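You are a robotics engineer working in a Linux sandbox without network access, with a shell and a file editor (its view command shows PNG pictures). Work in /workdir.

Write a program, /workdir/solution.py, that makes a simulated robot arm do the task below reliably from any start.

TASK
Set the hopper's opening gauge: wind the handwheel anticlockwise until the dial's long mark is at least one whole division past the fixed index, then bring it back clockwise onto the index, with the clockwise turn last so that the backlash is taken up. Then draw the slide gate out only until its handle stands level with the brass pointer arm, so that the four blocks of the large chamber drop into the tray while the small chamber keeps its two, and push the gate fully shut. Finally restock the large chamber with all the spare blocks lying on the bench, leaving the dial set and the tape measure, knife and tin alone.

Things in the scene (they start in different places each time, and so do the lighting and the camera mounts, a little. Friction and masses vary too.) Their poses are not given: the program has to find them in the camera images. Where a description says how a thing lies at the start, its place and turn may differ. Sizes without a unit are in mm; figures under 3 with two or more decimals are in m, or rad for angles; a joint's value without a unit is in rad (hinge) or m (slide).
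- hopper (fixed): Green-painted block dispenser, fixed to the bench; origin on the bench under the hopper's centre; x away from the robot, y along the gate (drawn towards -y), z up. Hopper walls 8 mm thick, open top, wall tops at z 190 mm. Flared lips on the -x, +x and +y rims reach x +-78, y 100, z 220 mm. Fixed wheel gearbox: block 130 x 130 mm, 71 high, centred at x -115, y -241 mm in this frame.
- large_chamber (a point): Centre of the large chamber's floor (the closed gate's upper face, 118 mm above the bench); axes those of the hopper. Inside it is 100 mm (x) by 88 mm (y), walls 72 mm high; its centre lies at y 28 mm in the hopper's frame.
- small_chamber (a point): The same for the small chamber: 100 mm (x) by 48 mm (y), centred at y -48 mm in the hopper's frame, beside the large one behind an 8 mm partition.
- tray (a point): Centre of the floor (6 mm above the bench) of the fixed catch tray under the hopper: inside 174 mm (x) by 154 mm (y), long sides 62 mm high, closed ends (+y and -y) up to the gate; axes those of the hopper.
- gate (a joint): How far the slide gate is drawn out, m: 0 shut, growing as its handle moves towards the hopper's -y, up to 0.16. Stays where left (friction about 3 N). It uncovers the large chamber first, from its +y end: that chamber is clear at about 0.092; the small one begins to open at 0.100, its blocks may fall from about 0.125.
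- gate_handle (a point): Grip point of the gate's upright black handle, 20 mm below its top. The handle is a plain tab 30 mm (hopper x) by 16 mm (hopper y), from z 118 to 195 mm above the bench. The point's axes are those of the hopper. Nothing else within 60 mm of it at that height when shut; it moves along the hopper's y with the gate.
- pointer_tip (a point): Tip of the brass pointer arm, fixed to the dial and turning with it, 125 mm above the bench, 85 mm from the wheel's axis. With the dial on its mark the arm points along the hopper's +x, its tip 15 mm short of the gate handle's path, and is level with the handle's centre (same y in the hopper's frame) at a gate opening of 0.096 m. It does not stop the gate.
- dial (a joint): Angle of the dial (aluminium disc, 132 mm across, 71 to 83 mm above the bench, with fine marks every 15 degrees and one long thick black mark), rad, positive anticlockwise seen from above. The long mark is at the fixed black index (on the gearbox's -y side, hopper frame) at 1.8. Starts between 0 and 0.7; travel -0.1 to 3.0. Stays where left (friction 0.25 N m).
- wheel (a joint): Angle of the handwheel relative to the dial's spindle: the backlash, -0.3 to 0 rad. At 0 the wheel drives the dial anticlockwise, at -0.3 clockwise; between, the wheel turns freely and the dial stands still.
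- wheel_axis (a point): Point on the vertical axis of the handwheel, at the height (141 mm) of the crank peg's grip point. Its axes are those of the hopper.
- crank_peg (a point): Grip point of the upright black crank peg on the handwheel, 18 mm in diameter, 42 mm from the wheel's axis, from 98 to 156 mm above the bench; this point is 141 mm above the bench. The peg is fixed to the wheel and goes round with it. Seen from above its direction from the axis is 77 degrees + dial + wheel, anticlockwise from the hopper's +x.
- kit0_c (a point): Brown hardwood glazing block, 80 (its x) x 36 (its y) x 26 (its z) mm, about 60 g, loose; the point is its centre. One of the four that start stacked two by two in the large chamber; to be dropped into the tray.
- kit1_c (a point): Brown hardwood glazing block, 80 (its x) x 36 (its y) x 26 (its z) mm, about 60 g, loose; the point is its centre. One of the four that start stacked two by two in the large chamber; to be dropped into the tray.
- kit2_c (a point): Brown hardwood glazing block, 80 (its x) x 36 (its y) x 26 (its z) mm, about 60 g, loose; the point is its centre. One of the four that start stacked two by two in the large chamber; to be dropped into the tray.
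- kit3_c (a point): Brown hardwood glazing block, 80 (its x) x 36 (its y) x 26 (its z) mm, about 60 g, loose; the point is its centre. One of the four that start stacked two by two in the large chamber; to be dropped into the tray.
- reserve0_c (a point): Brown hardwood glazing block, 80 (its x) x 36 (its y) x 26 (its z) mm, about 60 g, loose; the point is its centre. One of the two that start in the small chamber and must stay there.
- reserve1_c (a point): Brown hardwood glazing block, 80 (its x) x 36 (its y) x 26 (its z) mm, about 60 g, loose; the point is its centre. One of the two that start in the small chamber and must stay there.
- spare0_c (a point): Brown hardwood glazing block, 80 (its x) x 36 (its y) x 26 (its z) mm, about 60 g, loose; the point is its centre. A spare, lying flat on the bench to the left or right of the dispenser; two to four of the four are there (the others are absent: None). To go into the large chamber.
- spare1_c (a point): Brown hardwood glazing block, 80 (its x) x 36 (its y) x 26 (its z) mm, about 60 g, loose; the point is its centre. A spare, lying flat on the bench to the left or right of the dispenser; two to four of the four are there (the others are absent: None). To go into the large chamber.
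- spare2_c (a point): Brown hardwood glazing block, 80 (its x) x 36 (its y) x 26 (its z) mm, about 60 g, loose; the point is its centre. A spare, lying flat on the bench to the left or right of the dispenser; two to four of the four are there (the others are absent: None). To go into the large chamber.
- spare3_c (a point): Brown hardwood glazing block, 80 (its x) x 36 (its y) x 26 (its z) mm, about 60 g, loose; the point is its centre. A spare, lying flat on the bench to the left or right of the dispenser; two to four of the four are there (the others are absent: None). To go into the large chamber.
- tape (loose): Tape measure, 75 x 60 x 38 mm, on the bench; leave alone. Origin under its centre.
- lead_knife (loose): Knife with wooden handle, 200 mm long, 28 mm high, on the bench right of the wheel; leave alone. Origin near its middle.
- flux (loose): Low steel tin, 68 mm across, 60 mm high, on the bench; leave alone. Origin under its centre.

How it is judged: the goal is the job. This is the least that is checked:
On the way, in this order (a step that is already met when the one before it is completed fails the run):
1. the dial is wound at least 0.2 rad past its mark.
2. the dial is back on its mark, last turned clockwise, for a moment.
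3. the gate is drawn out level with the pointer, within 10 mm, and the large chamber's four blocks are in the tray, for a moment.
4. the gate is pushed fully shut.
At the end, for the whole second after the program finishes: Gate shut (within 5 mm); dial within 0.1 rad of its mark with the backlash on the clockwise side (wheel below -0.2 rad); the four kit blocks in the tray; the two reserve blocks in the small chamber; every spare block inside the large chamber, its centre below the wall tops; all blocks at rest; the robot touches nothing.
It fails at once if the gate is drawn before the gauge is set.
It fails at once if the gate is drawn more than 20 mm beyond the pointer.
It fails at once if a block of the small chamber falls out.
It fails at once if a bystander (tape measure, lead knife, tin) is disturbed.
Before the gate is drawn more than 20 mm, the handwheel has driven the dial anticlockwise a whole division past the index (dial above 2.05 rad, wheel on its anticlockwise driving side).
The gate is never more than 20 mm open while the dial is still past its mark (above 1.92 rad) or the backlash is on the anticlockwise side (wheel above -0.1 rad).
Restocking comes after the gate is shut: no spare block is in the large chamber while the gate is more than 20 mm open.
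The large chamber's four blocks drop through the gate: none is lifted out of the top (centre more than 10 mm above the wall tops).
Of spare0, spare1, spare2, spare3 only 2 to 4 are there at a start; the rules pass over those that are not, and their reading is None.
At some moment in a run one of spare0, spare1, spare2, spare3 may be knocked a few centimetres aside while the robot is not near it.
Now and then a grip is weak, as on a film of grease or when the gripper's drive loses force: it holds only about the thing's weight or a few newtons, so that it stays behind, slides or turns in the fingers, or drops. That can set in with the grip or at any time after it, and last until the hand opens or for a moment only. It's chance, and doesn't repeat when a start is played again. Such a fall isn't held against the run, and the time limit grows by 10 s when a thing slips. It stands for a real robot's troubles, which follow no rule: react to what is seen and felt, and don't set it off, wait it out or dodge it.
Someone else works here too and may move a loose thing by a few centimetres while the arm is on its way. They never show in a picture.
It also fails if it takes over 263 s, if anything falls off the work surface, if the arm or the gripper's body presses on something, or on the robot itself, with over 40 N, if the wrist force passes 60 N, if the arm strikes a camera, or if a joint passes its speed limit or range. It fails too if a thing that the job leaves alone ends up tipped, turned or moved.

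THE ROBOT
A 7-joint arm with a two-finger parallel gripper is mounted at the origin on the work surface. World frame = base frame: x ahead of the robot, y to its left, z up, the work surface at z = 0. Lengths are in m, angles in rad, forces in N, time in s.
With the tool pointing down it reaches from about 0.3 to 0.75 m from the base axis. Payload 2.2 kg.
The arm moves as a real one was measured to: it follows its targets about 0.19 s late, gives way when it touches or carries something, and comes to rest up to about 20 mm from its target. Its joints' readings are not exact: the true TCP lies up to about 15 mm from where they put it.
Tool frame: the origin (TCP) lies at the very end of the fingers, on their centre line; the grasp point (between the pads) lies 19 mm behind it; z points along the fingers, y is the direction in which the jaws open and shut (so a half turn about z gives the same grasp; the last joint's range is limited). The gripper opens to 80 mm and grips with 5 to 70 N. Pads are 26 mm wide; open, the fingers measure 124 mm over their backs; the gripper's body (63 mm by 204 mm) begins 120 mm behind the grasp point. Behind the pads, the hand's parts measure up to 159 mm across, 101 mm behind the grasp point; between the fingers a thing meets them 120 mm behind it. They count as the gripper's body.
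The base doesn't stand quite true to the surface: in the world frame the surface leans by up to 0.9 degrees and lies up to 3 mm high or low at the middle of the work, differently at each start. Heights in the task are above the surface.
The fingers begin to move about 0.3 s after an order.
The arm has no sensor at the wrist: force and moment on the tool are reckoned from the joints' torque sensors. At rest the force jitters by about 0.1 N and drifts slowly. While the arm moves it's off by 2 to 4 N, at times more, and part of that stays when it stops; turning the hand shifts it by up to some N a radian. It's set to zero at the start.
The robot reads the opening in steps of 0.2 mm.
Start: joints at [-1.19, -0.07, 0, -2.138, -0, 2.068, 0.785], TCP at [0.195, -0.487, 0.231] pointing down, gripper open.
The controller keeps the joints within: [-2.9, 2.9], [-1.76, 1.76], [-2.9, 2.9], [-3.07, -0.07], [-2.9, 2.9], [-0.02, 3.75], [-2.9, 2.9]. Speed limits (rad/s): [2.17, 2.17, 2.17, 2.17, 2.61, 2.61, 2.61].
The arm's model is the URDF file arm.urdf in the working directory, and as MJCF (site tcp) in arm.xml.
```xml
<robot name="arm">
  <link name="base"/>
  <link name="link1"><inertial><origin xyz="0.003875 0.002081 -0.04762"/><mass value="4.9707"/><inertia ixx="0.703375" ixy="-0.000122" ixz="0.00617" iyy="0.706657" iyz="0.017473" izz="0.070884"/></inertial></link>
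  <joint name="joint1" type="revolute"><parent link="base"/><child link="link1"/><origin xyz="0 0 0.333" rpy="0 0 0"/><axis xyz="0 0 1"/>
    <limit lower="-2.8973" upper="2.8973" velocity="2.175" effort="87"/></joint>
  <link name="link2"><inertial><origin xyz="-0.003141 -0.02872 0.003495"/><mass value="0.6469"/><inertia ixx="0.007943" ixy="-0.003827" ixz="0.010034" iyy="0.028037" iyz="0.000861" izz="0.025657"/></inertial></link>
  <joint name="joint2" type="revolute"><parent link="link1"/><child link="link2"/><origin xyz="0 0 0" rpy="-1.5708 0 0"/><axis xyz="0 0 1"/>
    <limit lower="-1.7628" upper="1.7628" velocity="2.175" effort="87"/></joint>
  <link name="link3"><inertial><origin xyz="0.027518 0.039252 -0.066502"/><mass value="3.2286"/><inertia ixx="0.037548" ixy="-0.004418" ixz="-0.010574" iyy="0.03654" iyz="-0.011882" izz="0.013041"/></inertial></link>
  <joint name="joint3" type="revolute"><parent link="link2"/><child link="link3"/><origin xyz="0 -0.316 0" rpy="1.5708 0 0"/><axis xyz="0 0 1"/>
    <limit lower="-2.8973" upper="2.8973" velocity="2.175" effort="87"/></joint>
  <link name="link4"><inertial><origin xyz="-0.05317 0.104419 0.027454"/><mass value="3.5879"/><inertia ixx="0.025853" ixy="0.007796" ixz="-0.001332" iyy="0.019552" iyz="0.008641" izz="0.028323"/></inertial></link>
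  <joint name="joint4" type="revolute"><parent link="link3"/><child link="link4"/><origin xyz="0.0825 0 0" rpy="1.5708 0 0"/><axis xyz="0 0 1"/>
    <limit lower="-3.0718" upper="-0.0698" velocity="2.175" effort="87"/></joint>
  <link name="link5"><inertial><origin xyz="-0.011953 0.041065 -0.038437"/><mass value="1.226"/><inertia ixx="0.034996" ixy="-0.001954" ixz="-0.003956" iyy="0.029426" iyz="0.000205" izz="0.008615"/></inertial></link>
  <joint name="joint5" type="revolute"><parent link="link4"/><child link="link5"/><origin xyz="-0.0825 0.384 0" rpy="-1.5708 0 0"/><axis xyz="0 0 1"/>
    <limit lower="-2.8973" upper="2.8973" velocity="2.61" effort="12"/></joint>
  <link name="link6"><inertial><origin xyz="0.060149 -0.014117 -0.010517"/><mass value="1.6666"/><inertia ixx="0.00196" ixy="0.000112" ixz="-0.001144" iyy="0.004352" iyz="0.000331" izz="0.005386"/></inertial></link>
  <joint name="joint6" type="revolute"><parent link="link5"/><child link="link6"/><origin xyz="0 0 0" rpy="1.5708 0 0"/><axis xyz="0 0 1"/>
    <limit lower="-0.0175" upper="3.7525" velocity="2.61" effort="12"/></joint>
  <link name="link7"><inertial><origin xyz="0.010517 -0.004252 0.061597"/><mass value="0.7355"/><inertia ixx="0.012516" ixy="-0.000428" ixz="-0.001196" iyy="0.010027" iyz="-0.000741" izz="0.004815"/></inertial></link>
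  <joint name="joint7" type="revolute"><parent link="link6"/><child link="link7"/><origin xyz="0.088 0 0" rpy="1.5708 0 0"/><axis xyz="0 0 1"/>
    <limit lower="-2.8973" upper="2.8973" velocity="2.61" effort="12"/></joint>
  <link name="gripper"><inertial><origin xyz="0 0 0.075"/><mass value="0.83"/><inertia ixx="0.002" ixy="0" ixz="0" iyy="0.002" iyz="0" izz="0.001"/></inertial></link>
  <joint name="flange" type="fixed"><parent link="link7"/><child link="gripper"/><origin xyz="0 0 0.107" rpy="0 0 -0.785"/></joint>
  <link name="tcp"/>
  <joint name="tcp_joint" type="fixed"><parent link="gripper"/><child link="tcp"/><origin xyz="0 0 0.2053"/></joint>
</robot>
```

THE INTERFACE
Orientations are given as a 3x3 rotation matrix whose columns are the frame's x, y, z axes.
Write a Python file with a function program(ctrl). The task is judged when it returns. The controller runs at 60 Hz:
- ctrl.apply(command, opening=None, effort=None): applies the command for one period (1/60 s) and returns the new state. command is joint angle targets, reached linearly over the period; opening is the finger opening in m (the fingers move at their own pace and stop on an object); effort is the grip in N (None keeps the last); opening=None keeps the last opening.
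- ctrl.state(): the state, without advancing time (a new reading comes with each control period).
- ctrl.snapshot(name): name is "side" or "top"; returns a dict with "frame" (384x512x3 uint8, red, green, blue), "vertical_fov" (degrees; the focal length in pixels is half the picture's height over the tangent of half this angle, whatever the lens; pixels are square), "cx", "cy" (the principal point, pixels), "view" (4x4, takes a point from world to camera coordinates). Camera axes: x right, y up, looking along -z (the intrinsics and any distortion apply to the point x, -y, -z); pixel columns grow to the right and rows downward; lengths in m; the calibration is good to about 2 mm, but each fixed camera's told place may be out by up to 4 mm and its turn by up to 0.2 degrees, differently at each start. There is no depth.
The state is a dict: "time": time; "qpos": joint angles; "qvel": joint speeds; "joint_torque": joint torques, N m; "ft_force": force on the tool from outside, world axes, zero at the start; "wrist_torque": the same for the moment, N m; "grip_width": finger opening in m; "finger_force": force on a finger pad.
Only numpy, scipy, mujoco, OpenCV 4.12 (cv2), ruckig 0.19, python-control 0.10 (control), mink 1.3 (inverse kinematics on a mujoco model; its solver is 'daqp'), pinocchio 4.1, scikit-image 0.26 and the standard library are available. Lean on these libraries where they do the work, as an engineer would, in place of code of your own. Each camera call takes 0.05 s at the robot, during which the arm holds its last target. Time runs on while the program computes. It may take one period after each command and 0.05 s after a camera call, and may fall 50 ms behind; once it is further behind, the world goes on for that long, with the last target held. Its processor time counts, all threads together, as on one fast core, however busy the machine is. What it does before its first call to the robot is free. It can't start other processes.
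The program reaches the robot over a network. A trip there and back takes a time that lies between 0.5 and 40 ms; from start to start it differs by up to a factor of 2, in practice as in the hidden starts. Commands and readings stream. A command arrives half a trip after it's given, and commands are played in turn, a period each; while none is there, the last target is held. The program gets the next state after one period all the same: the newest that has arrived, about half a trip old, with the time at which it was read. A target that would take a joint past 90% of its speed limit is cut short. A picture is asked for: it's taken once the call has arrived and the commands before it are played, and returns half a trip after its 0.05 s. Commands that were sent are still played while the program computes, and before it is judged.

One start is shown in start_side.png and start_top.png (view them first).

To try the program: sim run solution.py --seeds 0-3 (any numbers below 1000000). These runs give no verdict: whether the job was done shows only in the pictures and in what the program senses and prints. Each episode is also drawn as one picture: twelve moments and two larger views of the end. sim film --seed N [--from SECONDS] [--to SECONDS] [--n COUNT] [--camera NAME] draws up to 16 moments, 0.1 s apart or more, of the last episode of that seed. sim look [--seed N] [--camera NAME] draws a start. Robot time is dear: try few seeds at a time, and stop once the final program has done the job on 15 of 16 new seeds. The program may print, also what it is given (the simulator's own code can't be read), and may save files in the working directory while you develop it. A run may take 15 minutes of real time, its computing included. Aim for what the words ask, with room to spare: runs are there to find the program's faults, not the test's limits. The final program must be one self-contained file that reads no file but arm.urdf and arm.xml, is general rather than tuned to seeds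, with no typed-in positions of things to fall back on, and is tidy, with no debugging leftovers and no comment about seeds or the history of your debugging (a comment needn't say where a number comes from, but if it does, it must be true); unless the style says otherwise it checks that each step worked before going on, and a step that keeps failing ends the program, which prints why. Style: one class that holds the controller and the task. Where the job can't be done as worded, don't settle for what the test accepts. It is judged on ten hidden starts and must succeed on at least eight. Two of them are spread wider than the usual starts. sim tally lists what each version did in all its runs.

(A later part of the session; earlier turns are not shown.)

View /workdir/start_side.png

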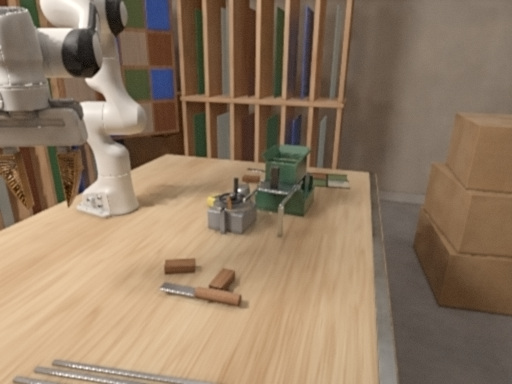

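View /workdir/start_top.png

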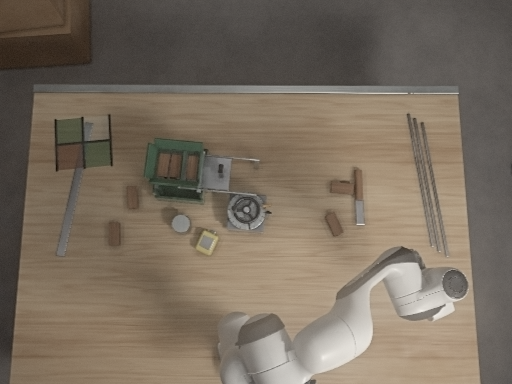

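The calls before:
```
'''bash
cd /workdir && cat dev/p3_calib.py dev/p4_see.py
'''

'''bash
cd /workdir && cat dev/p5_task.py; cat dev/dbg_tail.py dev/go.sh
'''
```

```text

    # ------------------------------------------------------------------ calibration

    def hopper(self, estimate=None):
        return planar((self.estimate if estimate is None else estimate)[HOPPER])

    def refit(self):
        """Fit joint offsets, camera errors, the bench and the hopper to all that was observed."""
        def residuals(scaled):
            misses = np.hstack([observation(scaled * SPREAD) for observation in self.observations])
            return np.r_[misses / (1 + (misses / 3) ** 2) ** 0.25, scaled]

        fit = least_squares(residuals, self.estimate / SPREAD, x_scale="jac", ftol=1e-3, max_nfev=8)
        self.estimate = fit.x * SPREAD

    def note_sighting(self, shot, place, shift, noise):
        """Record that the point `place(estimate)` is seen `shift` pixels from where it was expected."""
        pixel = self.project(shot, place(self.estimate)) + shift
        self.observations.append(lambda x: (self.project(shot, place(x), x) - pixel) / noise)

    def sight_fingers(self, shot, empty):
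        """Find the open fingers' tips in a picture; `empty` is the same view without them."""
        tool = self.tool(shot.joints)
        wedges = [self.project(shot, carry(tool, finger(shot.width, side))) for side in (LEFT, RIGHT)]
        tip, root = self.project(shot, carry(tool, [[0, 0, 0], [0, 0, -0.06]]))
        points, normals = [], []
        for wedge, other in (wedges, wedges[::-1]):
            edge, normal = outline(wedge)
            keep = ((edge - root) @ (tip - root) > 0) & (outside(edge, other) > 1.5)
            points.append(edge[keep])
            normals.append(normal[keep])
        orange = -(np.minimum(shot.light / (empty.light + 0.05), 1.2)
                   + 1.5 * np.clip(shot.blueness - empty.blueness, -0.5, 0.1))
        reach = 10 if shot.name == "top" else 16
        points, normals = np.vstack(points), np.vstack(normals)
        shift, _ = slide(orange, points, normals, reach)
        # A wedge that looks a little thicker seems longer too, so its swelling is fitted as well.
        nudge, strength = max((slide(orange, points + shift + swell * normals, normals, 1.0)
                               for swell in np.arange(-0.6, 0.61, 0.1)), key=lambda fit: fit[1])
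        shift = shift + nudge
        if strength < 0.15:
            return False
        self.note_sighting(shot, lambda x: carry(self.tool(shot.joints, x), [0, 0, -0.03]), shift,
                           0.25 if shot.name == "top" else 0.5)
        return True

    def find_hopper(self, top):
        """First guess of the hopper's pose, from its green lips and the dark ring of the wheel."""
        places = grid(np.arange(0.3, 0.9, 0.005), np.arange(-0.3, 0.45, 0.005), [0.17])
        greenness = -sample(top.redness, self.project(top, places))
        paint = np.sort(greenness)[-200]
        if paint < 0.17:
            raise RuntimeError("the hopper is not to be seen")
        painted = places[greenness > 0.75 * paint]
        painted = painted[np.linalg.norm(painted - np.median(painted, axis=0), axis=1) < 0.17]
        middle = np.percentile(painted, [2, 98], axis=0).mean(0)
        along, angles = np.linspace(-0.05, 0.05, 8), np.linspace(0, 2 * np.pi, 16, endpoint=False)
        inner, outer = (np.vstack([grid([0.078 + step], along, [LIP_TOP]), grid(along, [0.1 + step], [LIP_TOP])])
                        for step in (-0.007, 0.007))
        dial, rim, hub = (WHEEL_AXIS + circle(radius, z, angles)
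                          for radius, z in ((0.056, DIAL_TOP), (PEG_ARM, 0.1), (0.005, 0.11)))
        shifts = middle + grid(np.arange(-0.03, 0.04, 0.003), np.arange(-0.04, 0.02, 0.003), [0.0])
        shifts[:, 2] = 0.0
        handle = grid([-0.01, 0.0, 0.01], HANDLE_Y + np.array([-0.004, 0.004]), [HANDLE_TOP])
        plate = grid([-0.01, 0.0, 0.01], HANDLE_Y + np.array([-0.013, 0.013]), [HANDLE_TOP])
        shade, green = np.log(top.light + 0.05), -top.redness / paint
        best = -np.inf
        for yaw in np.arange(-0.45, 0.45, 0.015):
            def mean(image, points):
                places = carry(planar([0, 0, yaw]), points) + shifts[:, None]
                return sample(image, self.project(top, places)).mean(1)

            scores = (2 * (mean(green, inner) - mean(green, outer)) + mean(shade, plate) - mean(shade, handle)
                      + mean(shade, dial) + mean(shade, hub) - 2 * mean(shade, rim))
            if scores.max() > best:
                best = scores.max()
                self.estimate[HOPPER] = *shifts[scores.argmax(), :2], yaw

    def sight_edge(self, top, image, start, end, inside, noise):
        """Measure a straight edge of the dispenser; `image` is higher on the side of `inside`."""
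        hopper = self.hopper()
        first, last, inner = self.project(top, carry(hopper, [start, end, inside]))
        normal = (last - first)[::-1] * [1, -1] / np.linalg.norm(last - first)
        normal *= np.sign(normal @ (first - inner))
        offsets = np.arange(-2.5, 2.51, 0.05)
        scores = contrast(image, np.linspace(first, last, 15) + offsets[:, None, None] * normal, normal)
        if not 0 < scores.argmax() < len(offsets) - 1:
            return
        offset = np.average(offsets, weights=np.maximum(scores - 0.75 * scores.max(), 0) + 1e-12)
        middle = (np.array(start) + end) / 2
        seen = self.project(top, carry(hopper, middle)) @ normal + offset
        self.observations.append(
            lambda x: (self.project(top, carry(self.hopper(x), middle), x) @ normal - seen) / noise)

    def sight_dispenser(self, top):
        """Measure the edges of the lips and the gate's handle, and the wheel's hub and rim."""
        dark = -np.log(top.light + 0.2)
        for start, end in (((0.077, -0.07), (0.077, 0.0)), ((0.077, 0.0), (0.077, 0.07)),
                           ((-0.045, 0.098), (0.045, 0.098))):
            self.sight_edge(top, -top.red, (*start, LIP_TOP), (*end, LIP_TOP), (0, 0, LIP_TOP), 0.45)
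        handle = np.array([0, HANDLE_Y, HANDLE_TOP])
        for start, end in (((-0.01, 0.008), (0.01, 0.008)), ((-0.01, -0.008), (0.01, -0.008)),
                           ((0.015, -0.004), (0.015, 0.004))):
            self.sight_edge(top, dark, handle + (*start, 0), handle + (*end, 0), handle, 0.3)
        angles = np.linspace(0, 2 * np.pi, 32, endpoint=False)
        for image, radius, z, noise in ((top.light, 0.011, 0.11, 0.2), (-top.light, 0.047, 0.102, 0.45)):
            centre = WHEEL_AXIS + UP * z
            edge, normals = outline(self.project(top, carry(self.hopper(), centre + circle(radius, 0, angles))))
            shift, _ = slide(np.clip(image, -1.3, 1.3), edge, normals, 2)
            self.note_sighting(top, lambda x, centre=centre: carry(self.hopper(x), centre), shift, noise)

    def sight_funnel(self, side):
        """Measure where the hopper's funnel stands in the side camera's picture."""
        funnel = np.vstack([grid([-0.078, 0.078], [-0.08, 0.08], [LIP_TOP]), grid([-0.058, 0.058], [0.1], [LIP_TOP])])
        walls = grid([-0.058, 0.058], [-0.08, 0.08], [GATE_TOP, WALL_TOP])
        edge, normals = outline(self.project(side, carry(self.hopper(), walls)))
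        upright = np.abs(normals[:, 0]) > 0.9
        upright &= edge[:, 1] > self.project(side, carry(self.hopper(), [0, -0.08, WALL_TOP]))[1] - 2
        rim, rim_normals = outline(self.project(side, carry(self.hopper(), funnel)))
        upper = rim_normals[:, 1] < -0.5
        shift, _ = slide(np.clip(-side.redness, 0.0, 0.3), np.vstack([edge[upright], rim[upper]]),
                         np.vstack([normals[upright], rim_normals[upper]]), 5)
        self.note_sighting(side, lambda x: carry(self.hopper(x), [0, 0, WALL_TOP]), shift, np.array([0.7, 1.5]))

    # ------------------------------------------------------------------ reading the dispenser

    def read_dial(self, top):
        """The dial's angle, from its long mark."""
        angles = np.arange(-0.25, 2.75, 0.004)
        radii = np.linspace(0.051, 0.063, 7)[None]

        def shade(offset):
            bearings = (angles + offset - DIAL_MARK - np.pi / 2)[:, None]
            places = carry(self.hopper(), WHEEL_AXIS + circle(radii, DIAL_TOP, bearings + 0 * radii))
            return np.log(sample(top.light, self.project(top, places)) + 0.1)

        darkness = np.sort(np.minimum(shade(-0.11), shade(0.11)) - shade(0.0), axis=1)[:, :5].mean(1)
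        if darkness.max() < 0.1:
            raise RuntimeError("the dial's long mark is not to be seen")
        near = np.abs(angles - angles[darkness.argmax()]) < 0.08
        profile = -shade(0.0).mean(1)[near]
        profile -= np.linspace(profile[0], profile[-1], len(profile))
        return np.average(angles[near], weights=np.maximum(profile - 0.3 * profile.max(), 0))

    def peg(self, turn, z=0.0):
        """Where the crank peg stands when dial + wheel = `turn`."""
        return carry(self.hopper(), WHEEL_AXIS + circle(PEG_ARM, z, np.asarray(PEG_PHASE + turn)))

    def read_wheel(self, top, side, dial):
        """Dial + wheel, from the peg's outline in the side view and its top in the top view."""
        turns = dial + np.arange(-BACKLASH - 0.1, 0.1, 0.01)
        ring = circle(PEG_RADIUS, 0.0, np.linspace(0, 2 * np.pi, 16, endpoint=False))
        scores = np.zeros(len(turns))
        for index, turn in enumerate(turns):
            cap, foot = self.peg(turn, PEG_TOP) + ring, self.peg(turn, 0.115) + ring
            scores[index] = (contrast(-side.light, *outline(self.project(side, np.vstack([cap, foot]))))
                             + contrast(-top.light, *outline(self.project(top, cap))))
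        return np.average(turns, weights=np.maximum(scores - 0.8 * scores.max(), 0) + 1e-12)

    def read_gate(self, top):
        """How far the gate is drawn out, from the top of its handle."""
        openings = np.arange(-0.01, 0.13, 0.0005)
        corners = carry(self.hopper(), box((0, HANDLE_Y, HANDLE_TOP), (*HANDLE_SIZE, 0)))
        edge, normals = outline(self.project(top, corners))
        shifts = self.project(top, corners.mean(0) - openings[:, None] * self.hopper()[:3, 1])
        shifts -= self.project(top, corners.mean(0))
        scores = contrast(-np.log(top.light + 0.2), edge + shifts[:, None], normals)
        return openings[scores.argmax()]

    def brown(self, shot, points):
        """Which points of the hopper's frame look like a block, rather than like paint or steel."""
        return sample(shot.redness, self.project(shot, carry(self.hopper(), points))) > -0.02

    def covered(self, y, width, z):
        """The share of the chamber at `y` in which the top camera sees blocks."""
        patch = grid(np.linspace(-0.03, 0.04, 12), y + width * np.linspace(-0.5, 0.5, 12), [z])
        return self.brown(self.top, patch).mean()

    # ------------------------------------------------------------------ loose things

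    def colour_maps(self, top):
        """Maps from 0 to 1 of what is brown, grey and yellow on the bench."""
        hidden = np.zeros(top.light.shape, np.uint8)
        for base, size in DISPENSER_BODIES:
            corners = self.project(top, carry(self.hopper(), box(base, size)))
            cv2.fillConvexPoly(hidden, cv2.convexHull(corners.round().astype(np.int32)), 1)
        top.visible = 1 - cv2.dilate(hidden, np.ones((3, 3))).astype(np.float32)
        # The bench's own tint changes from lamp to lamp: take it from the bare wood all round.
        redness, blueness = top.redness, top.blueness
        for limit in (0.06, 0.025, 0.025):
            bare = ((np.abs(redness) < limit) & (np.abs(blueness) < 1.6 * limit)) * top.visible
            bare = cv2.erode(bare, np.ones((3, 3)))
            weight = cv2.GaussianBlur(bare, (0, 0), 12) + 1e-4
            redness, blueness = (image - cv2.GaussianBlur(image * bare, (0, 0), 12) / weight
                                 for image in (top.redness, top.blueness))
        colours = {}
        for name, strength, faintest in (("brown", redness, 0.055), ("grey", blueness, 0.12),
                                         ("yellow", -blueness - 0.7 * redness, 0.07)):
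            strength = strength * top.visible
            full = np.maximum(cv2.dilate(strength, np.ones((9, 9))), faintest)
            colours[name] = np.clip(2 * strength / full - 0.5, 0, 1)
        return colours

    def survey(self, top):
        """Find the bystanders and the blocks that lie on the bench."""
        colours = self.colour_maps(top)
        places = grid(np.arange(0.2, 0.82, 0.005), np.arange(-0.66, 0.66, 0.005), [0.02])
        reachable = places[np.linalg.norm(places, axis=1) < REACH]
        before = {thing.name: thing.pose for thing in self.things}
        self.things = []
        for name, parts in BYSTANDERS.items():
            yaws = np.arange(0, {"knife": 2 * np.pi, "tape": np.pi, "tin": 0.1}[name], np.pi / 24)
            near = places if name == "knife" else reachable
            if name in before:
                near = near[np.linalg.norm(near[:, :2] - before[name][:2], axis=1) < 0.1]
            pose, score = self.match(top, colours, parts, near, yaws)
            if score < 0.25:
                if name not in before:
                    raise RuntimeError(f"the {name} is not to be seen")
                pose = before[name]
            self.enter(top, colours, name, pose, parts)
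        flat, _, on_end = postures = [[("brown", (0, 0, 0), size)] for size in BLOCK_POSTURES]
        for parts, least in ((flat, 0.64), (on_end, 0.75)):
            while len(self.blocks()) < 4:
                pose, score = self.match(top, colours, parts, reachable, np.arange(0, np.pi, np.pi / 18))
                if score < least:
                    break
                self.enter(top, colours, "block", pose, parts)
        for thing in self.things:
            if thing.name == "knife":
                thing.pose, _ = self.refine(top, thing, thing.parts)
            elif thing.name == "block":
                fits = [(*self.refine(top, thing, parts), parts) for parts in postures]
                thing.pose, _, thing.parts = min(fits, key=lambda fit: fit[1])
                thing.size = thing.parts[0][2]
        self.spares = max(self.spares, len(self.blocks()))

    def match(self, top, colours, parts, places, yaws):
        """The pose at which a thing's parts best cover their colours, and a score up to 1."""
        pixels = self.project(top, places)
        likely = sum(sample(colours[colour], pixels) for colour, _, _ in parts) > 0.4
        places = places[likely] * [1, 1, 0]
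        if not len(places):
            return np.zeros(3), 0.0
        unit = grid(np.linspace(-0.42, 0.42, 7), [-0.3, 0.0, 0.3], [0.0])
        border = np.vstack([grid(np.linspace(-0.5, 0.5, 5), [-0.5, 0.5], [0.0]), grid([-0.5, 0.5], [-0.2, 0.2], [0.0])])
        origins = self.project(top, places + UP * 0.7 * parts[0][2][2])
        scale = (self.project(top, places.mean(0) + 0.01 * np.eye(3)[:2]) - self.project(top, places.mean(0))) / 0.01
        scores = np.ones((len(yaws), len(places)))
        for row, yaw in zip(scores, yaws):
            for colour, base, size in parts:
                inner, outer = (origins[:, None] + carry(planar([0, 0, yaw]), base + points)[:, :2] @ scale
                                for points in (unit * size, border * (np.array(size) + 0.018)))
                seen = np.maximum(sample(top.visible, inner).mean(1), 0.5)
                score = sample(colours[colour], inner).mean(1) / seen - 0.7 * sample(colours[colour], outer).mean(1)
                np.minimum(row, score, out=row)
        turn, place = np.unravel_index(scores.argmax(), scores.shape)
        return np.array([*places[place, :2], yaws[turn]]), scores.max()

    def enter(self, top, colours, name, pose, parts):
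        """Add a thing to the list, and take it out of the colour maps."""
        self.things.append(SimpleNamespace(name=name, pose=pose, parts=parts))
        for colour, base, size in parts:
            corners = self.project(top, carry(planar(pose), box(base, np.add(size, (0.004, 0.004, 0)))))
            cv2.fillConvexPoly(colours[colour], cv2.convexHull(corners.round().astype(np.int32)), 0)

    def refine(self, top, thing, parts):
        """Fit a drawing of the thing and its neighbours to the picture: its pose and the misfit."""
        def drawing(pose, parts, pixels):
            shapes = [self.project(top, carry(planar(pose), box(base, size))) for _, base, size in parts]
            return [0.55 * coverage(pixels, corners) + 0.45 * coverage(pixels, corners[4:]) for corners in shapes]

        corners = np.vstack([box(base, size) for _, base, size in thing.parts])
        corners = self.project(top, carry(planar(thing.pose), corners))
        low, high = corners.min(0).astype(int) - 6, corners.max(0).astype(int) + 7
        pixels = grid(np.arange(low[0], high[0]), np.arange(low[1], high[1])).astype(float)
        pixels = pixels[(outside(pixels, corners) < 5) & (sample(cv2.erode(top.visible, np.ones((3, 3))), pixels) > 0.5)]
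        seen = sample(top.red, pixels)
        rest = [np.ones(len(pixels))]
        for other in self.things:
            if other is not thing and np.linalg.norm(other.pose[:2] - thing.pose[:2]) < 0.17:
                rest += [layer for layer in drawing(other.pose, other.parts, pixels) if layer.max() > 0.1]

        def misfit(change):
            layers = np.column_stack(drawing(thing.pose + change * [0.01, 0.01, 0.2], parts, pixels) + rest)
            return np.r_[layers @ np.linalg.lstsq(layers, seen, rcond=None)[0] - seen, 0.01 * change]

        fit = least_squares(misfit, np.zeros(3), ftol=1e-3, max_nfev=10)
        return thing.pose + fit.x * [0.01, 0.01, 0.2], fit.cost

    def blocks(self):
        return [thing for thing in self.things if thing.name == "block"]

    def obstacles(self, but=None):
        """Everything on the bench except `but`, as (planar pose, extent, height, corner radius)."""
        def column(pose, base, size, rounding=0.0):
            return (*carry(planar(pose), base)[:2], pose[2]), size[:2], base[2] + size[2], rounding

        columns = [column(self.estimate[HOPPER], base, size) for base, size in DISPENSER_BODIES]
        for thing in self.things:
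            if thing.name == "tin":
                columns.append(column(thing.pose, (0, 0, 0), (0.078, 0.078, 0.062), 0.039))
            elif thing.name == "tape":
                columns.append(column(thing.pose, (0, 0, 0), (0.098, 0.074, 0.040), 0.008))
            elif thing is not but:
                columns += [column(thing.pose, base, size) for _, base, size in thing.parts]
        return columns
```

```text

    # ------------------------------------------------------------------ the task

    def run(self):
        self.calibrate()
        self.set_gauge()
        self.dispense()
        self.restock()
        dial, gate = self.read_dial(self.top), self.read_gate(self.top)
        if abs(dial - DIAL_MARK) > 0.07 or gate > 0.004:
            raise RuntimeError(f"the dial ({dial:.2f}) or the gate ({1000 * gate:.0f} mm) has moved")
        self.say("done")

    def look(self, side):
        """Put the arm out of the way on one side of the bench and take fresh pictures."""
        self.rise()
        posture = PARK_POSTURE * [side, 1, 1, 1, 1, 1, 1]
        posture[6] = np.clip(self.reference[-1][6], -0.8, 2.4)
        self.swing(posture, speed=0.9)
        self.top, self.side = self.shoot("top"), self.shoot("side")

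    def calibrate(self):
        """Find the dispenser, and tie the arm's readings, the cameras and the bench together."""
        top, side = self.shoot("top", 4), self.shoot("side")
        self.find_hopper(top)
        for _ in range(2):
            self.observations.clear()
            self.sight_dispenser(top)
            self.refit()
        self.sight_funnel(side)
        self.survey(top)
        self.opening = 0.05
        self.touch_bench((0.25, -0.50), side)
        sighted = self.show_fingers(SHOW_POSTURES[:2], top)
        self.touch_bench((0.58, -0.46), side)
        sighted += self.show_fingers(SHOW_POSTURES[2:], top)
        self.touch_bench((0.25, 0.44))
        if sighted < 4:
            raise RuntimeError("the fingers are not to be seen from above")
        self.look(LEFT)
        self.say(f"hopper at {self.estimate[HOPPER].round(3)}, {self.spares} spares")

    def show_fingers(self, postures, empty):
        """Hold the fingers out to the top camera; returns how often it saw them."""
        sighted = 0
        for posture in postures:
            self.swing(posture)
            self.settle(0.003, 0.4)
            sighted += self.sight_fingers(self.shoot("top"), empty)
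        self.refit()
        return sighted

    def touch_bench(self, near, empty_side=None):
        """Feel for the bench at a clear spot, where the side camera may sight the fingers too."""
        spot = self.clear_spot(near, 0.09)
        yaw = easy_yaw(spot, 0.3)
        self.travel(self.above(hand(spot, yaw)))
        self.line(hand(spot + UP * 0.03, yaw), 0.35)
        self.settle(0.0015, 0.3)
        if empty_side is not None:
            self.sight_fingers(self.shoot("side"), empty_side)
        if self.feel(hand(spot - UP * 0.03, yaw), 0.03):
            raise RuntimeError("the fingers do not meet the bench")
        joints = self.state["qpos"].copy()
        self.observations.append(lambda estimate: self.tool(joints, estimate)[2, 3] / 0.0006)
        self.rise()
        self.refit()

    def clear_spot(self, near, room):
        """The spot on the bench closest to `near` that has `room` all round it."""
        steps = np.arange(-0.24, 0.241, 0.02)
        spots = np.r_[near, 0.0] + grid(steps, steps, [0.0])
        spots = spots[(np.abs(np.linalg.norm(spots, axis=1) - 0.57) < 0.16) & (spots[:, 0] > 0.22)]
        body = circle(0.11 - room / 2, 0.139 - room, ROUND)
        found = clearance(spots[:, None] + np.vstack([np.zeros(3), body]), self.obstacles())
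        return spots[np.argmax(10 * np.minimum(found, room) - np.linalg.norm(spots[:, :2] - near, axis=1))]

    def take(self, grasp, top, width):
        """Come down over the peg or the handle, whose top is at `top`. True if it is then held."""
        self.opening = HANDLE_OPENING
        self.travel(self.above(grasp))
        self.line(at_height(grasp, top + 0.012), 0.25)
        self.settle(0.0015, 0.5)
        if not self.feel(grasp, 0.05, lag=0.004):
            self.say("the fingers came down on something")
            return False
        self.give_way = lambda _: np.eye(3)
        self.fingers(0.0)
        self.relax(self.integral)
        return self.gripping(width)

    def let_go(self):
        """Leave the peg or the handle without pushing on it."""
        self.give_way = lambda _: np.eye(3)
        self.hold(0.2)
        self.fingers(HANDLE_OPENING)
        self.relax(self.integral)
        self.give_way = None
        self.line(shifted(self.aim(), UP * 0.04), 0.15)

    # ------------------------------------------------------------------ gauge

    def set_gauge(self):
        """Wind the dial past its mark and bring it back clockwise, until the pictures agree."""
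        past_mark, on_mark = DIAL_MARK + 2 * DIVISION, DIAL_MARK - BACKLASH
        give = 0.025  # how much farther the hand must go than the dial follows
        wound = False
        dial, turn = self.read_gauge()
        for _ in range(4):
            wound = wound and dial > DIAL_MARK + DIAL_TOLERANCE
            stops = [on_mark - give] if wound else [past_mark, on_mark - give]
            reached = self.crank(np.clip(turn, dial - BACKLASH, dial), stops)
            wound = wound or (len(reached) > 0 and reached[0] > DIAL_MARK + 1.5 * DIVISION)
            self.look(LEFT)
            dial, turn = self.read_gauge()
            if len(reached) == len(stops):
                if wound and abs(dial - DIAL_MARK) <= DIAL_TOLERANCE and turn - dial < -0.17:
                    return
                give = np.clip(dial - BACKLASH - reached[-1], -0.1, 0.12)
        raise RuntimeError("the gauge cannot be set")

    def read_gauge(self):
        dial = self.read_dial(self.top)
        turn = self.read_wheel(self.top, self.side, dial)
        self.say(f"dial at {dial:.3f}, wheel at {turn - dial:.2f}")
        return dial, turn

    def crank(self, turn, stops):
        """Take the peg at `turn` and wind it to each of `stops`; returns the turns the hand reached."""
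        axis = carry(self.hopper(), WHEEL_AXIS)
        # The hand turns with the wheel, its jaws along the peg's path as nearly as the wrist allows.
        low, high = min(turn, *stops), max(turn, *stops)
        centred = np.arctan2(axis[1], axis[0]) + WRIST_MIDDLE - (low + high) / 2
        slack = WRIST_RANGE - 0.15 - (high - low) / 2
        offset = centred + np.clip(wrap(self.estimate[HOPPER][2] + PEG_PHASE - centred, np.pi), -slack, slack)

        def at(turn):
            return hand(self.peg(turn, PEG_TOP - 0.024), turn + offset)

        def hand_turn():
            x, y, _ = carry(np.linalg.inv(self.hopper()), self.tool()[:3, 3]) - WHEEL_AXIS
            return 1.0 + wrap(np.arctan2(y, x) - PEG_PHASE - 1.0)

        def lost():
            return not self.gripping(2 * PEG_RADIUS)

        reached = []
        if self.take(at(turn), PEG_TOP, 2 * PEG_RADIUS):
            unloaded = self.integral.copy()
            self.give_way = lambda position: [(position - axis) * [1, 1, 0] / PEG_ARM, UP]
            for stop in stops:
                start = hand_turn()
                sense = np.sign(stop - start)
                if abs(stop - start) > 0.15:
                    self.follow(map(at, np.linspace(start, stop - 0.08 * sense, 12)[1:]), 0.04, lost)
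                    start = stop - 0.08 * sense
                # The arm yields to the dial's friction: aim beyond, and stop on the angle reached.
                if not lost():
                    self.follow(map(at, np.linspace(start, stop + 0.25 * sense, 4)[1:]), 0.005,
                                lambda: lost() or (stop - hand_turn()) * sense < 0.008)
                if lost():
                    self.say("the grip on the peg gave way")
                    break
                self.hold(0.15)
                reached.append(hand_turn())
            self.relax(unloaded)
        self.let_go()
        self.say(f"wheel wound to {np.round(reached, 3)}")
        return reached

    # ------------------------------------------------------------------ gate

    def dispense(self):
        """Draw the gate level with the pointer and shut it, until the large chamber is empty."""
        level = GATE_DRAW - POINTER_ARM * np.sin(self.read_dial(self.top) - DIAL_MARK)
        gate, drawn, emptied = self.read_gate(self.top), False, False
        for _ in range(4):
            drawn |= self.work_gate(gate, None if emptied else level, shake=drawn)
            self.look(self.next_side())
            gate, covered = self.read_gate(self.top), self.covered(LARGE_Y, 0.07, 0.145)
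            self.say(f"gate {1000 * gate:.1f} mm open, large chamber {covered:.0%} covered")
            if self.covered(SMALL_Y, 0.03, 0.17) < 0.3:
                raise RuntimeError("the small chamber has lost its blocks")
            emptied = drawn and covered < 0.1 and gate < 0.02
            if emptied and gate < 0.003:
                return
        raise RuntimeError("the large chamber cannot be emptied and shut")

    def work_gate(self, gate, level, shake):
        """Take the handle at opening `gate`, draw it to `level` if given, and shut it. True if drawn."""
        across, along = self.hopper()[:3, 0], self.hopper()[:3, 1]
        place = carry(self.hopper(), [0.0, HANDLE_Y - gate, HANDLE_TOP - 0.032])
        if not self.take(hand(place, easy_yaw(place, self.estimate[HOPPER][2])), HANDLE_TOP, HANDLE_SIZE[1]):
            self.let_go()
            return False
        unloaded, shut = self.integral.copy(), shifted(self.aim(), along * gate)
        self.give_way = lambda _: [across, UP]

        def opening():
            return (shut[:3, 3] - self.tool()[:3, 3]) @ along

        def lost():
            return not self.gripping(HANDLE_SIZE[1])

        drawn = False
        if level is not None:
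            # Blocks that did not drop the time before are shaken loose.
            for goal in [level - 0.03, level + 0.003] * (2 * shake) or [level - 0.008, level]:
                if not lost():
                    self.line(shifted(shut, -along * goal), 0.05, lost)
            self.hold(1.2)
            self.say(f"gate drawn {1000 * opening():.1f} mm, pointer at {1000 * level:.1f} mm")
            drawn = not lost() and abs(opening() - level) < 0.006
            self.relax(unloaded)
        if not lost() and opening() > 0.012:
            self.feel(shifted(shut, -along * 0.008), 0.05, lag=0.014, force=22.0)
        if not lost() and opening() < 0.02:
            self.feel(shifted(shut, along * 0.012), 0.015, lag=0.006, force=14.0)
        self.relax(unloaded)
        self.let_go()
        return drawn

    # ------------------------------------------------------------------ restocking

    def next_side(self):
        """The side of the bench from which the next spare is likely to be taken."""
        return LEFT if any(block.pose[1] > 0 for block in self.blocks()) else RIGHT

    def restock(self):
        """Put the spares into the large chamber one by one, looking afresh before each."""
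        setbacks = 0
        while True:
            self.survey(self.top)
            placed = self.spares - len(self.blocks())
            self.say(f"{len(self.blocks())} of {self.spares} spares on the bench")
            self.check_chamber(placed)
            if not self.blocks():
                return
            if setbacks > 8:
                raise RuntimeError("the spares cannot all be placed")
            block, plan = self.choose_block()
            if plan is None:
                self.drag(block)
            elif self.pick(block, plan):
                if block.size[2] == BLOCK[0]:
                    self.lay_down(block.pose[:2], np.pi / 2)
                elif self.place(block, plan, -1 if placed % 2 else 1):
                    self.things = [thing for thing in self.things if thing is not block]
            setbacks += any(thing is block for thing in self.things)
            self.look(self.next_side())

    def check_chamber(self, placed):
        """Make sure that the spares which have left the bench lie inside the large chamber."""
        span = np.linspace(-0.05, 0.05, 9)
        elsewhere = np.vstack([grid([-0.066, 0.066], 1.4 * span, [0.205]), grid(span, [0.088], [0.205]),
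                               grid(span, 0.8 * span - 0.128, [0.14]), WHEEL_AXIS + grid(span, span, [0.11])])
        if self.brown(self.top, elsewhere).sum() > 8:
            raise RuntimeError("a spare has fallen onto the dispenser")
        if self.brown(self.side, grid(0.9 * span, [LARGE_Y], [0.206, 0.212])).mean() > 0.4:
            raise RuntimeError("a spare sticks out of the large chamber")
        if not self.blocks() and self.covered(LARGE_Y, 0.07, 0.15) < 0.25 * min(placed, 2):
            raise RuntimeError("a spare is neither on the bench nor in the large chamber")

    def choose_block(self):
        """The block that is easiest to take, and its grasp (None if all are hemmed in)."""
        def ease(option):
            block, plan = option
            return -1.0 if plan is None else plan.merit + 0.01 * np.sign(self.reference[-1][0] * block.pose[1])

        return max(((block, self.plan_grasp(block, block.pose)) for block in self.blocks()), key=ease)

    def plan_grasp(self, block, pose, pitches=(0.0, -0.3, 0.3, -0.55, 0.55)):
        """The best grasp of a block lying at `pose` that keeps the hand clear; None if there is none."""
        _, width, height = block.size
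        obstacles = self.obstacles(but=block)
        frame = planar([*pose[:2], easy_yaw(pose, pose[2])])
        options = grid([0.0, -0.008, 0.008, -0.016, 0.016], pitches, [0.018, 0.013])
        holds = np.array([hand([shift, 0.0, height - depth + 0.006 * abs(pitch)], 0.0, pitch)
                          for shift, pitch, depth in options])
        grasps = frame @ holds
        awkwardness = np.abs(options - [0.0, 0.0, 0.018]) @ [0.25, 0.008, 0.3]
        plans = []
        for gap in (0.014, 0.009, 0.005):
            points = hand_points(width + 2 * gap) @ grasps[:, :3, :3].transpose(0, 2, 1)
            room = clearance(points + grasps[:, None, :3, 3], obstacles)
            merit = np.minimum(room, 0.012) + 0.4 * gap - awkwardness
            plans += [SimpleNamespace(grasp=grasps[i], held=holds[i], opening=width + 2 * gap, merit=merit[i])
                      for i in np.flatnonzero(room > ROOM)]
        for plan in sorted(plans, key=lambda plan: -plan.merit)[:30]:
            if self.within_reach(plan.grasp) and self.chamber_frame(plan.held) is not None:
                return plan
        return None

    def chamber_frame(self, held):
        """The block's frame in the large chamber, turned so that the arm reaches; None if it cannot."""
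        middle = carry(self.hopper(), [0.0, LARGE_Y, 0.0])
        yaw = easy_yaw(middle, self.estimate[HOPPER][2])
        for frame in (planar([*middle[:2], yaw]), planar([*middle[:2], yaw + np.pi])):
            pose = at_height(frame @ held, LIP_TOP + 0.012)
            if self.within_reach(shifted(pose, 0.023 * self.hopper()[:3, 1])):
                return frame
        return None

    def pick(self, block, plan):
        """Grasp a block and lift it. True if it is in the hand."""
        _, width, height = block.size
        self.say(f"taking the block at {block.pose.round(3)}")
        self.opening = plan.opening
        self.travel(self.above(plan.grasp))
        self.line(at_height(plan.grasp, height + 0.065), 0.3)
        if self.moved(block):
            self.say("the block has been moved")
            return False
        self.line(at_height(plan.grasp, height + 0.014), 0.15)
        self.settle()
        if not self.feel(plan.grasp, 0.04):
            self.say("the fingers came down on something")
            return False
        self.settle(patience=0.4)
        self.fingers(0.0)

        def firm():
            return self.gripping(width) and self.state["finger_force"] > 0.6 * GRIP

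        # Ease the block away from whatever it lies against before lifting it.
        carried = np.vstack([footprint(block), carry(plan.grasp, hand_points(width))])
        steps = circle(0.005, 0.0, ROUND)
        away = steps[clearance(carried + steps[:, None], self.obstacles(but=block)).argmax()]
        if firm():
            self.line(shifted(plan.grasp, away + UP * 0.008), 0.05)
        if firm():
            self.rise()
        if firm():
            return True
        self.say("the grip is weak" if self.gripping(width) else "the block is not in the fingers")
        if self.gripping(width) and self.aim()[2, 3] > height + 0.03:
            self.lay_down(block.pose[:2], np.arctan2(-plan.held[2, 0], plan.held[0, 0]))
        else:
            self.fingers(min(plan.opening, self.state["grip_width"] + 0.01))
        return False

    def moved(self, block):
        """Whether the side camera, if it sees the block, shows that it has shifted since the survey."""
        corners = carry(planar(block.pose), box((0, 0, 0), block.size))
        edge, normals = outline(self.project(self.side, corners))
        shift, before = slide(self.side.redness, edge, normals, 2)
        redness = self.shoot("side", 1).redness
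        _, best = slide(redness, edge + shift, normals, 4)
        return before > 0.025 and best - contrast(redness, edge + shift, normals) > 0.2 * before

    def place(self, block, plan, half):
        """Drop the held block into one half (+1 or -1 along y) of the large chamber. True if done."""
        width, held = block.size[1], plan.held
        frame = self.chamber_frame(held)

        def at(gap, tips):
            """The block level and `gap` from the wall, with the fingertips at height `tips`."""
            beside = half * (CHAMBER_WIDTH / 2 - width / 2 - gap) * self.hopper()[:3, 1]
            return at_height(shifted(frame @ held, beside), tips + PAD_WIDTH / 2 * abs(held[2, 0]))

        self.travel(self.above(at(0.008, LIP_TOP)))
        for tips in (LIP_TOP + 0.006, LIP_TOP - 0.012):
            self.line(at(0.008, tips), 0.15)
            self.settle(0.0015, 0.3)
            if not self.gripping(width):
                self.say("the block slipped out")
                return False
            seen = self.inspect(held, block.size)
            change = np.linalg.solve(held, seen)
            if np.linalg.norm(change[:3, 3]) < 0.007 and abs(change[0, 2]) < 0.15:
                break
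            self.say(f"the block sits {1000 * np.linalg.norm(change[:3, 3]):.0f} mm and "
                     f"{np.arccos(change[0, 0]):.2f} rad off in the fingers")
            held = seen
            pitch = np.arctan2(-held[2, 0], held[0, 0])
            if abs(pitch) > 0.7 or not self.within_reach(at(0.008, tips)):
                self.lay_down(block.pose[:2], pitch)
                return False
            self.line(at(0.008, tips), 0.1)
        if not self.feel(at(0.007, WALL_TOP - 0.001), 0.06, lag=0.004):
            self.say("the block met the hopper early")
        self.feel(at_height(at(0.0035, WALL_TOP), self.aim()[2, 3]), 0.03)
        self.fingers(width + 0.007)
        return True

    def inspect(self, held, size):
        """The tool's pose in the held block's frame, as seen from the side against the green lip."""
        shot, tool = self.shoot("side"), self.tool()
        pixels = self.project(shot, tool[:3, 3]).round() + grid(np.arange(-26, 27), np.arange(-12, 22))
        seen, behind = sample(shot.red, pixels), sample(self.side.red, pixels)
        fingers = np.max([coverage(pixels, self.project(shot, carry(tool, finger(size[1], side))))
                          for side in (LEFT, RIGHT)], axis=0)
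        corners = box((0, 0, 0), size)

        def slipped(change):
            """`held`, once the block has slid along and down and has turned about the pads."""
            pivot = held[:3, 3] + UP * 0.008
            return rigid([0, change[2], 0], pivot + [change[0], 0, change[1]]) @ shifted(held, -pivot)

        def misfit(change):
            block = carry(tool @ np.linalg.inv(slipped(change)), corners)
            cover = coverage(pixels, self.project(shot, block)) * (1 - fingers)
            layers = np.column_stack([behind * (1 - fingers - cover), fingers, cover])
            return np.r_[layers @ nnls(layers, seen)[0] - seen, change * [2.0, 6.0, 0.2]]

        guesses = grid(np.arange(-0.04, 0.041, 0.01), [0.0, 0.008], np.arange(-1.5, 1.51, 0.3))
        guess = min(guesses, key=lambda change: np.sum(misfit(change) ** 2))
        fit = least_squares(lambda step: misfit(guess + step), np.zeros(3), x_scale=[0.01, 0.01, 0.3],
                            ftol=1e-3, max_nfev=10)
        return slipped(guess + fit.x)

    def lay_down(self, near, pitch):
        """Lay the held block, which is level when the hand leans by `pitch`, on a clear spot."""
        self.say("laying the block down to take it afresh")
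        spot = self.clear_spot(near, 0.1)
        yaw = easy_yaw(spot, np.arctan2(spot[1], spot[0]) + np.pi / 2)
        pose = hand(spot, yaw, np.clip(pitch, -0.65, 0.65))
        self.rise(TRAVEL_HEIGHT + 0.035)
        self.travel(self.above(pose, TRAVEL_HEIGHT + 0.035))
        self.line(at_height(pose, 0.09), 0.3)
        self.settle(0.0015, 0.3)
        self.feel(at_height(pose, 0.016), 0.04)
        self.fingers(0.06)

    def drag(self, block):
        """Press on a hemmed-in block with the shut fingers and slide it to where it can be grasped."""
        obstacles, corners = self.obstacles(but=block), footprint(block)
        press = np.r_[block.pose[:2], block.size[2]]
        hands = [hand(press, easy_yaw(press, block.pose[2] + turn), pitch)
                 for pitch in (0.0, -0.25, 0.25) for turn in ROUND[:6]]
        points = np.array([carry(pose, hand_points(0.0)) for pose in hands])
        start_room = clearance(corners, obstacles)
        options = []
        for direction in circle(1.0, 0.0, ROUND):
            hand_room = clearance(points, obstacles)
            for distance in np.arange(0.01, 0.121, 0.01):
                shift = direction * distance
                hand_room = np.minimum(hand_room, clearance(points + shift, obstacles))
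                room = clearance(corners + shift, obstacles)
                if room < min(start_room + 0.4 * distance, 0.012) or hand_room.max() < ROOM:
                    break
                plan = self.plan_grasp(block, block.pose + shift, (0.0,))
                if plan is not None:
                    choice = np.argmax(np.minimum(hand_room, 0.015) - 1e-4 * np.arange(len(hands)))
                    options.append((min(plan.merit, 0.015) - 0.03 * distance, shift, hands[choice]))
                    if plan.merit > 0.015:
                        break
        if not options:
            raise RuntimeError(f"the block at {block.pose[:2].round(3)} is hemmed in")
        _, shift, pose = max(options, key=lambda option: option[0])
        self.say(f"sliding the block at {block.pose.round(3)} by {shift[:2].round(3)}")
        self.opening = 0.0
        self.travel(self.above(pose))
        self.line(shifted(pose, UP * 0.04), 0.3)
        if self.moved(block):
            self.say("the block has been moved")
            return
        self.settle()
        unloaded = self.integral.copy()
        if self.feel(shifted(pose, UP * -0.01), 0.035):
            self.say("the block is no longer there")
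            return
        self.give_way = lambda _: UP
        self.line(shifted(self.aim(), UP * -0.014), 0.05)
        self.line(shifted(self.aim(), shift), 0.04)
        self.hold(0.3)
        self.give_way = None
        self.relax(unloaded)


def program(ctrl):
    job = HopperJob(ctrl)
    try:
        job.run()
    except RuntimeError as reason:
        job.say(f"stopped: {reason}")


def program(ctrl):
    import pickle, traceback, time
    log=[];shots=[]
    class Spy:
        def state(s): return ctrl.state()
        def apply(s,*a): return ctrl.apply(*a)
        def snapshot(s,n):
            r=ctrl.snapshot(n);shots.append((job.state['time'],n,job.state['qpos'],job.state['grip_width'],job.estimate.copy(),r));return r
    job=HopperJob(Spy());t0=job.tick
    def tick(q):
        t0(q);s=job.state;log.append(np.r_[s['time'],s['qpos'],job.lag,job.force,s['grip_width'],s['finger_force']])
    job.tick=tick;i0=job.inspect
    def insp(h,z):
        r=i0(h,z);c=np.linalg.solve(h,r);job.say(f'  in hand {(c[:3,3]*1000).round(1)} {c[0,2]:.2f}');return r
    job.inspect=insp
    try: job.run()
    except RuntimeError as r: job.say(f"stopped: {r}")
    except Exception: print(traceback.format_exc())
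    np.set_printoptions(precision=1,suppress=True,linewidth=200)
    print('est',job.estimate*1000);print('res',np.hstack([o(job.estimate) for o in job.observations]))
    pickle.dump((np.array(log),shots[-100:],job.estimate),open('data/run.pkl','wb'))
#!/bin/bash
# run the instrumented build on each seed given
cd /workdir; cat dev/p[1-5]_*.py > solution.py; cp solution.py dev/core.py
for s in "$@"; do ( cat solution.py; sed "s#data/run.pkl#data/run$s.pkl#" dev/dbg_tail.py ) > dev/dbg$s.py; ( sim run dev/dbg$s.py --seeds $s > /tmp/out$s.txt 2>&1; rm dev/dbg$s.py ) & done; wait
for s in "$@"; do cat /tmp/out$s.txt; done
```

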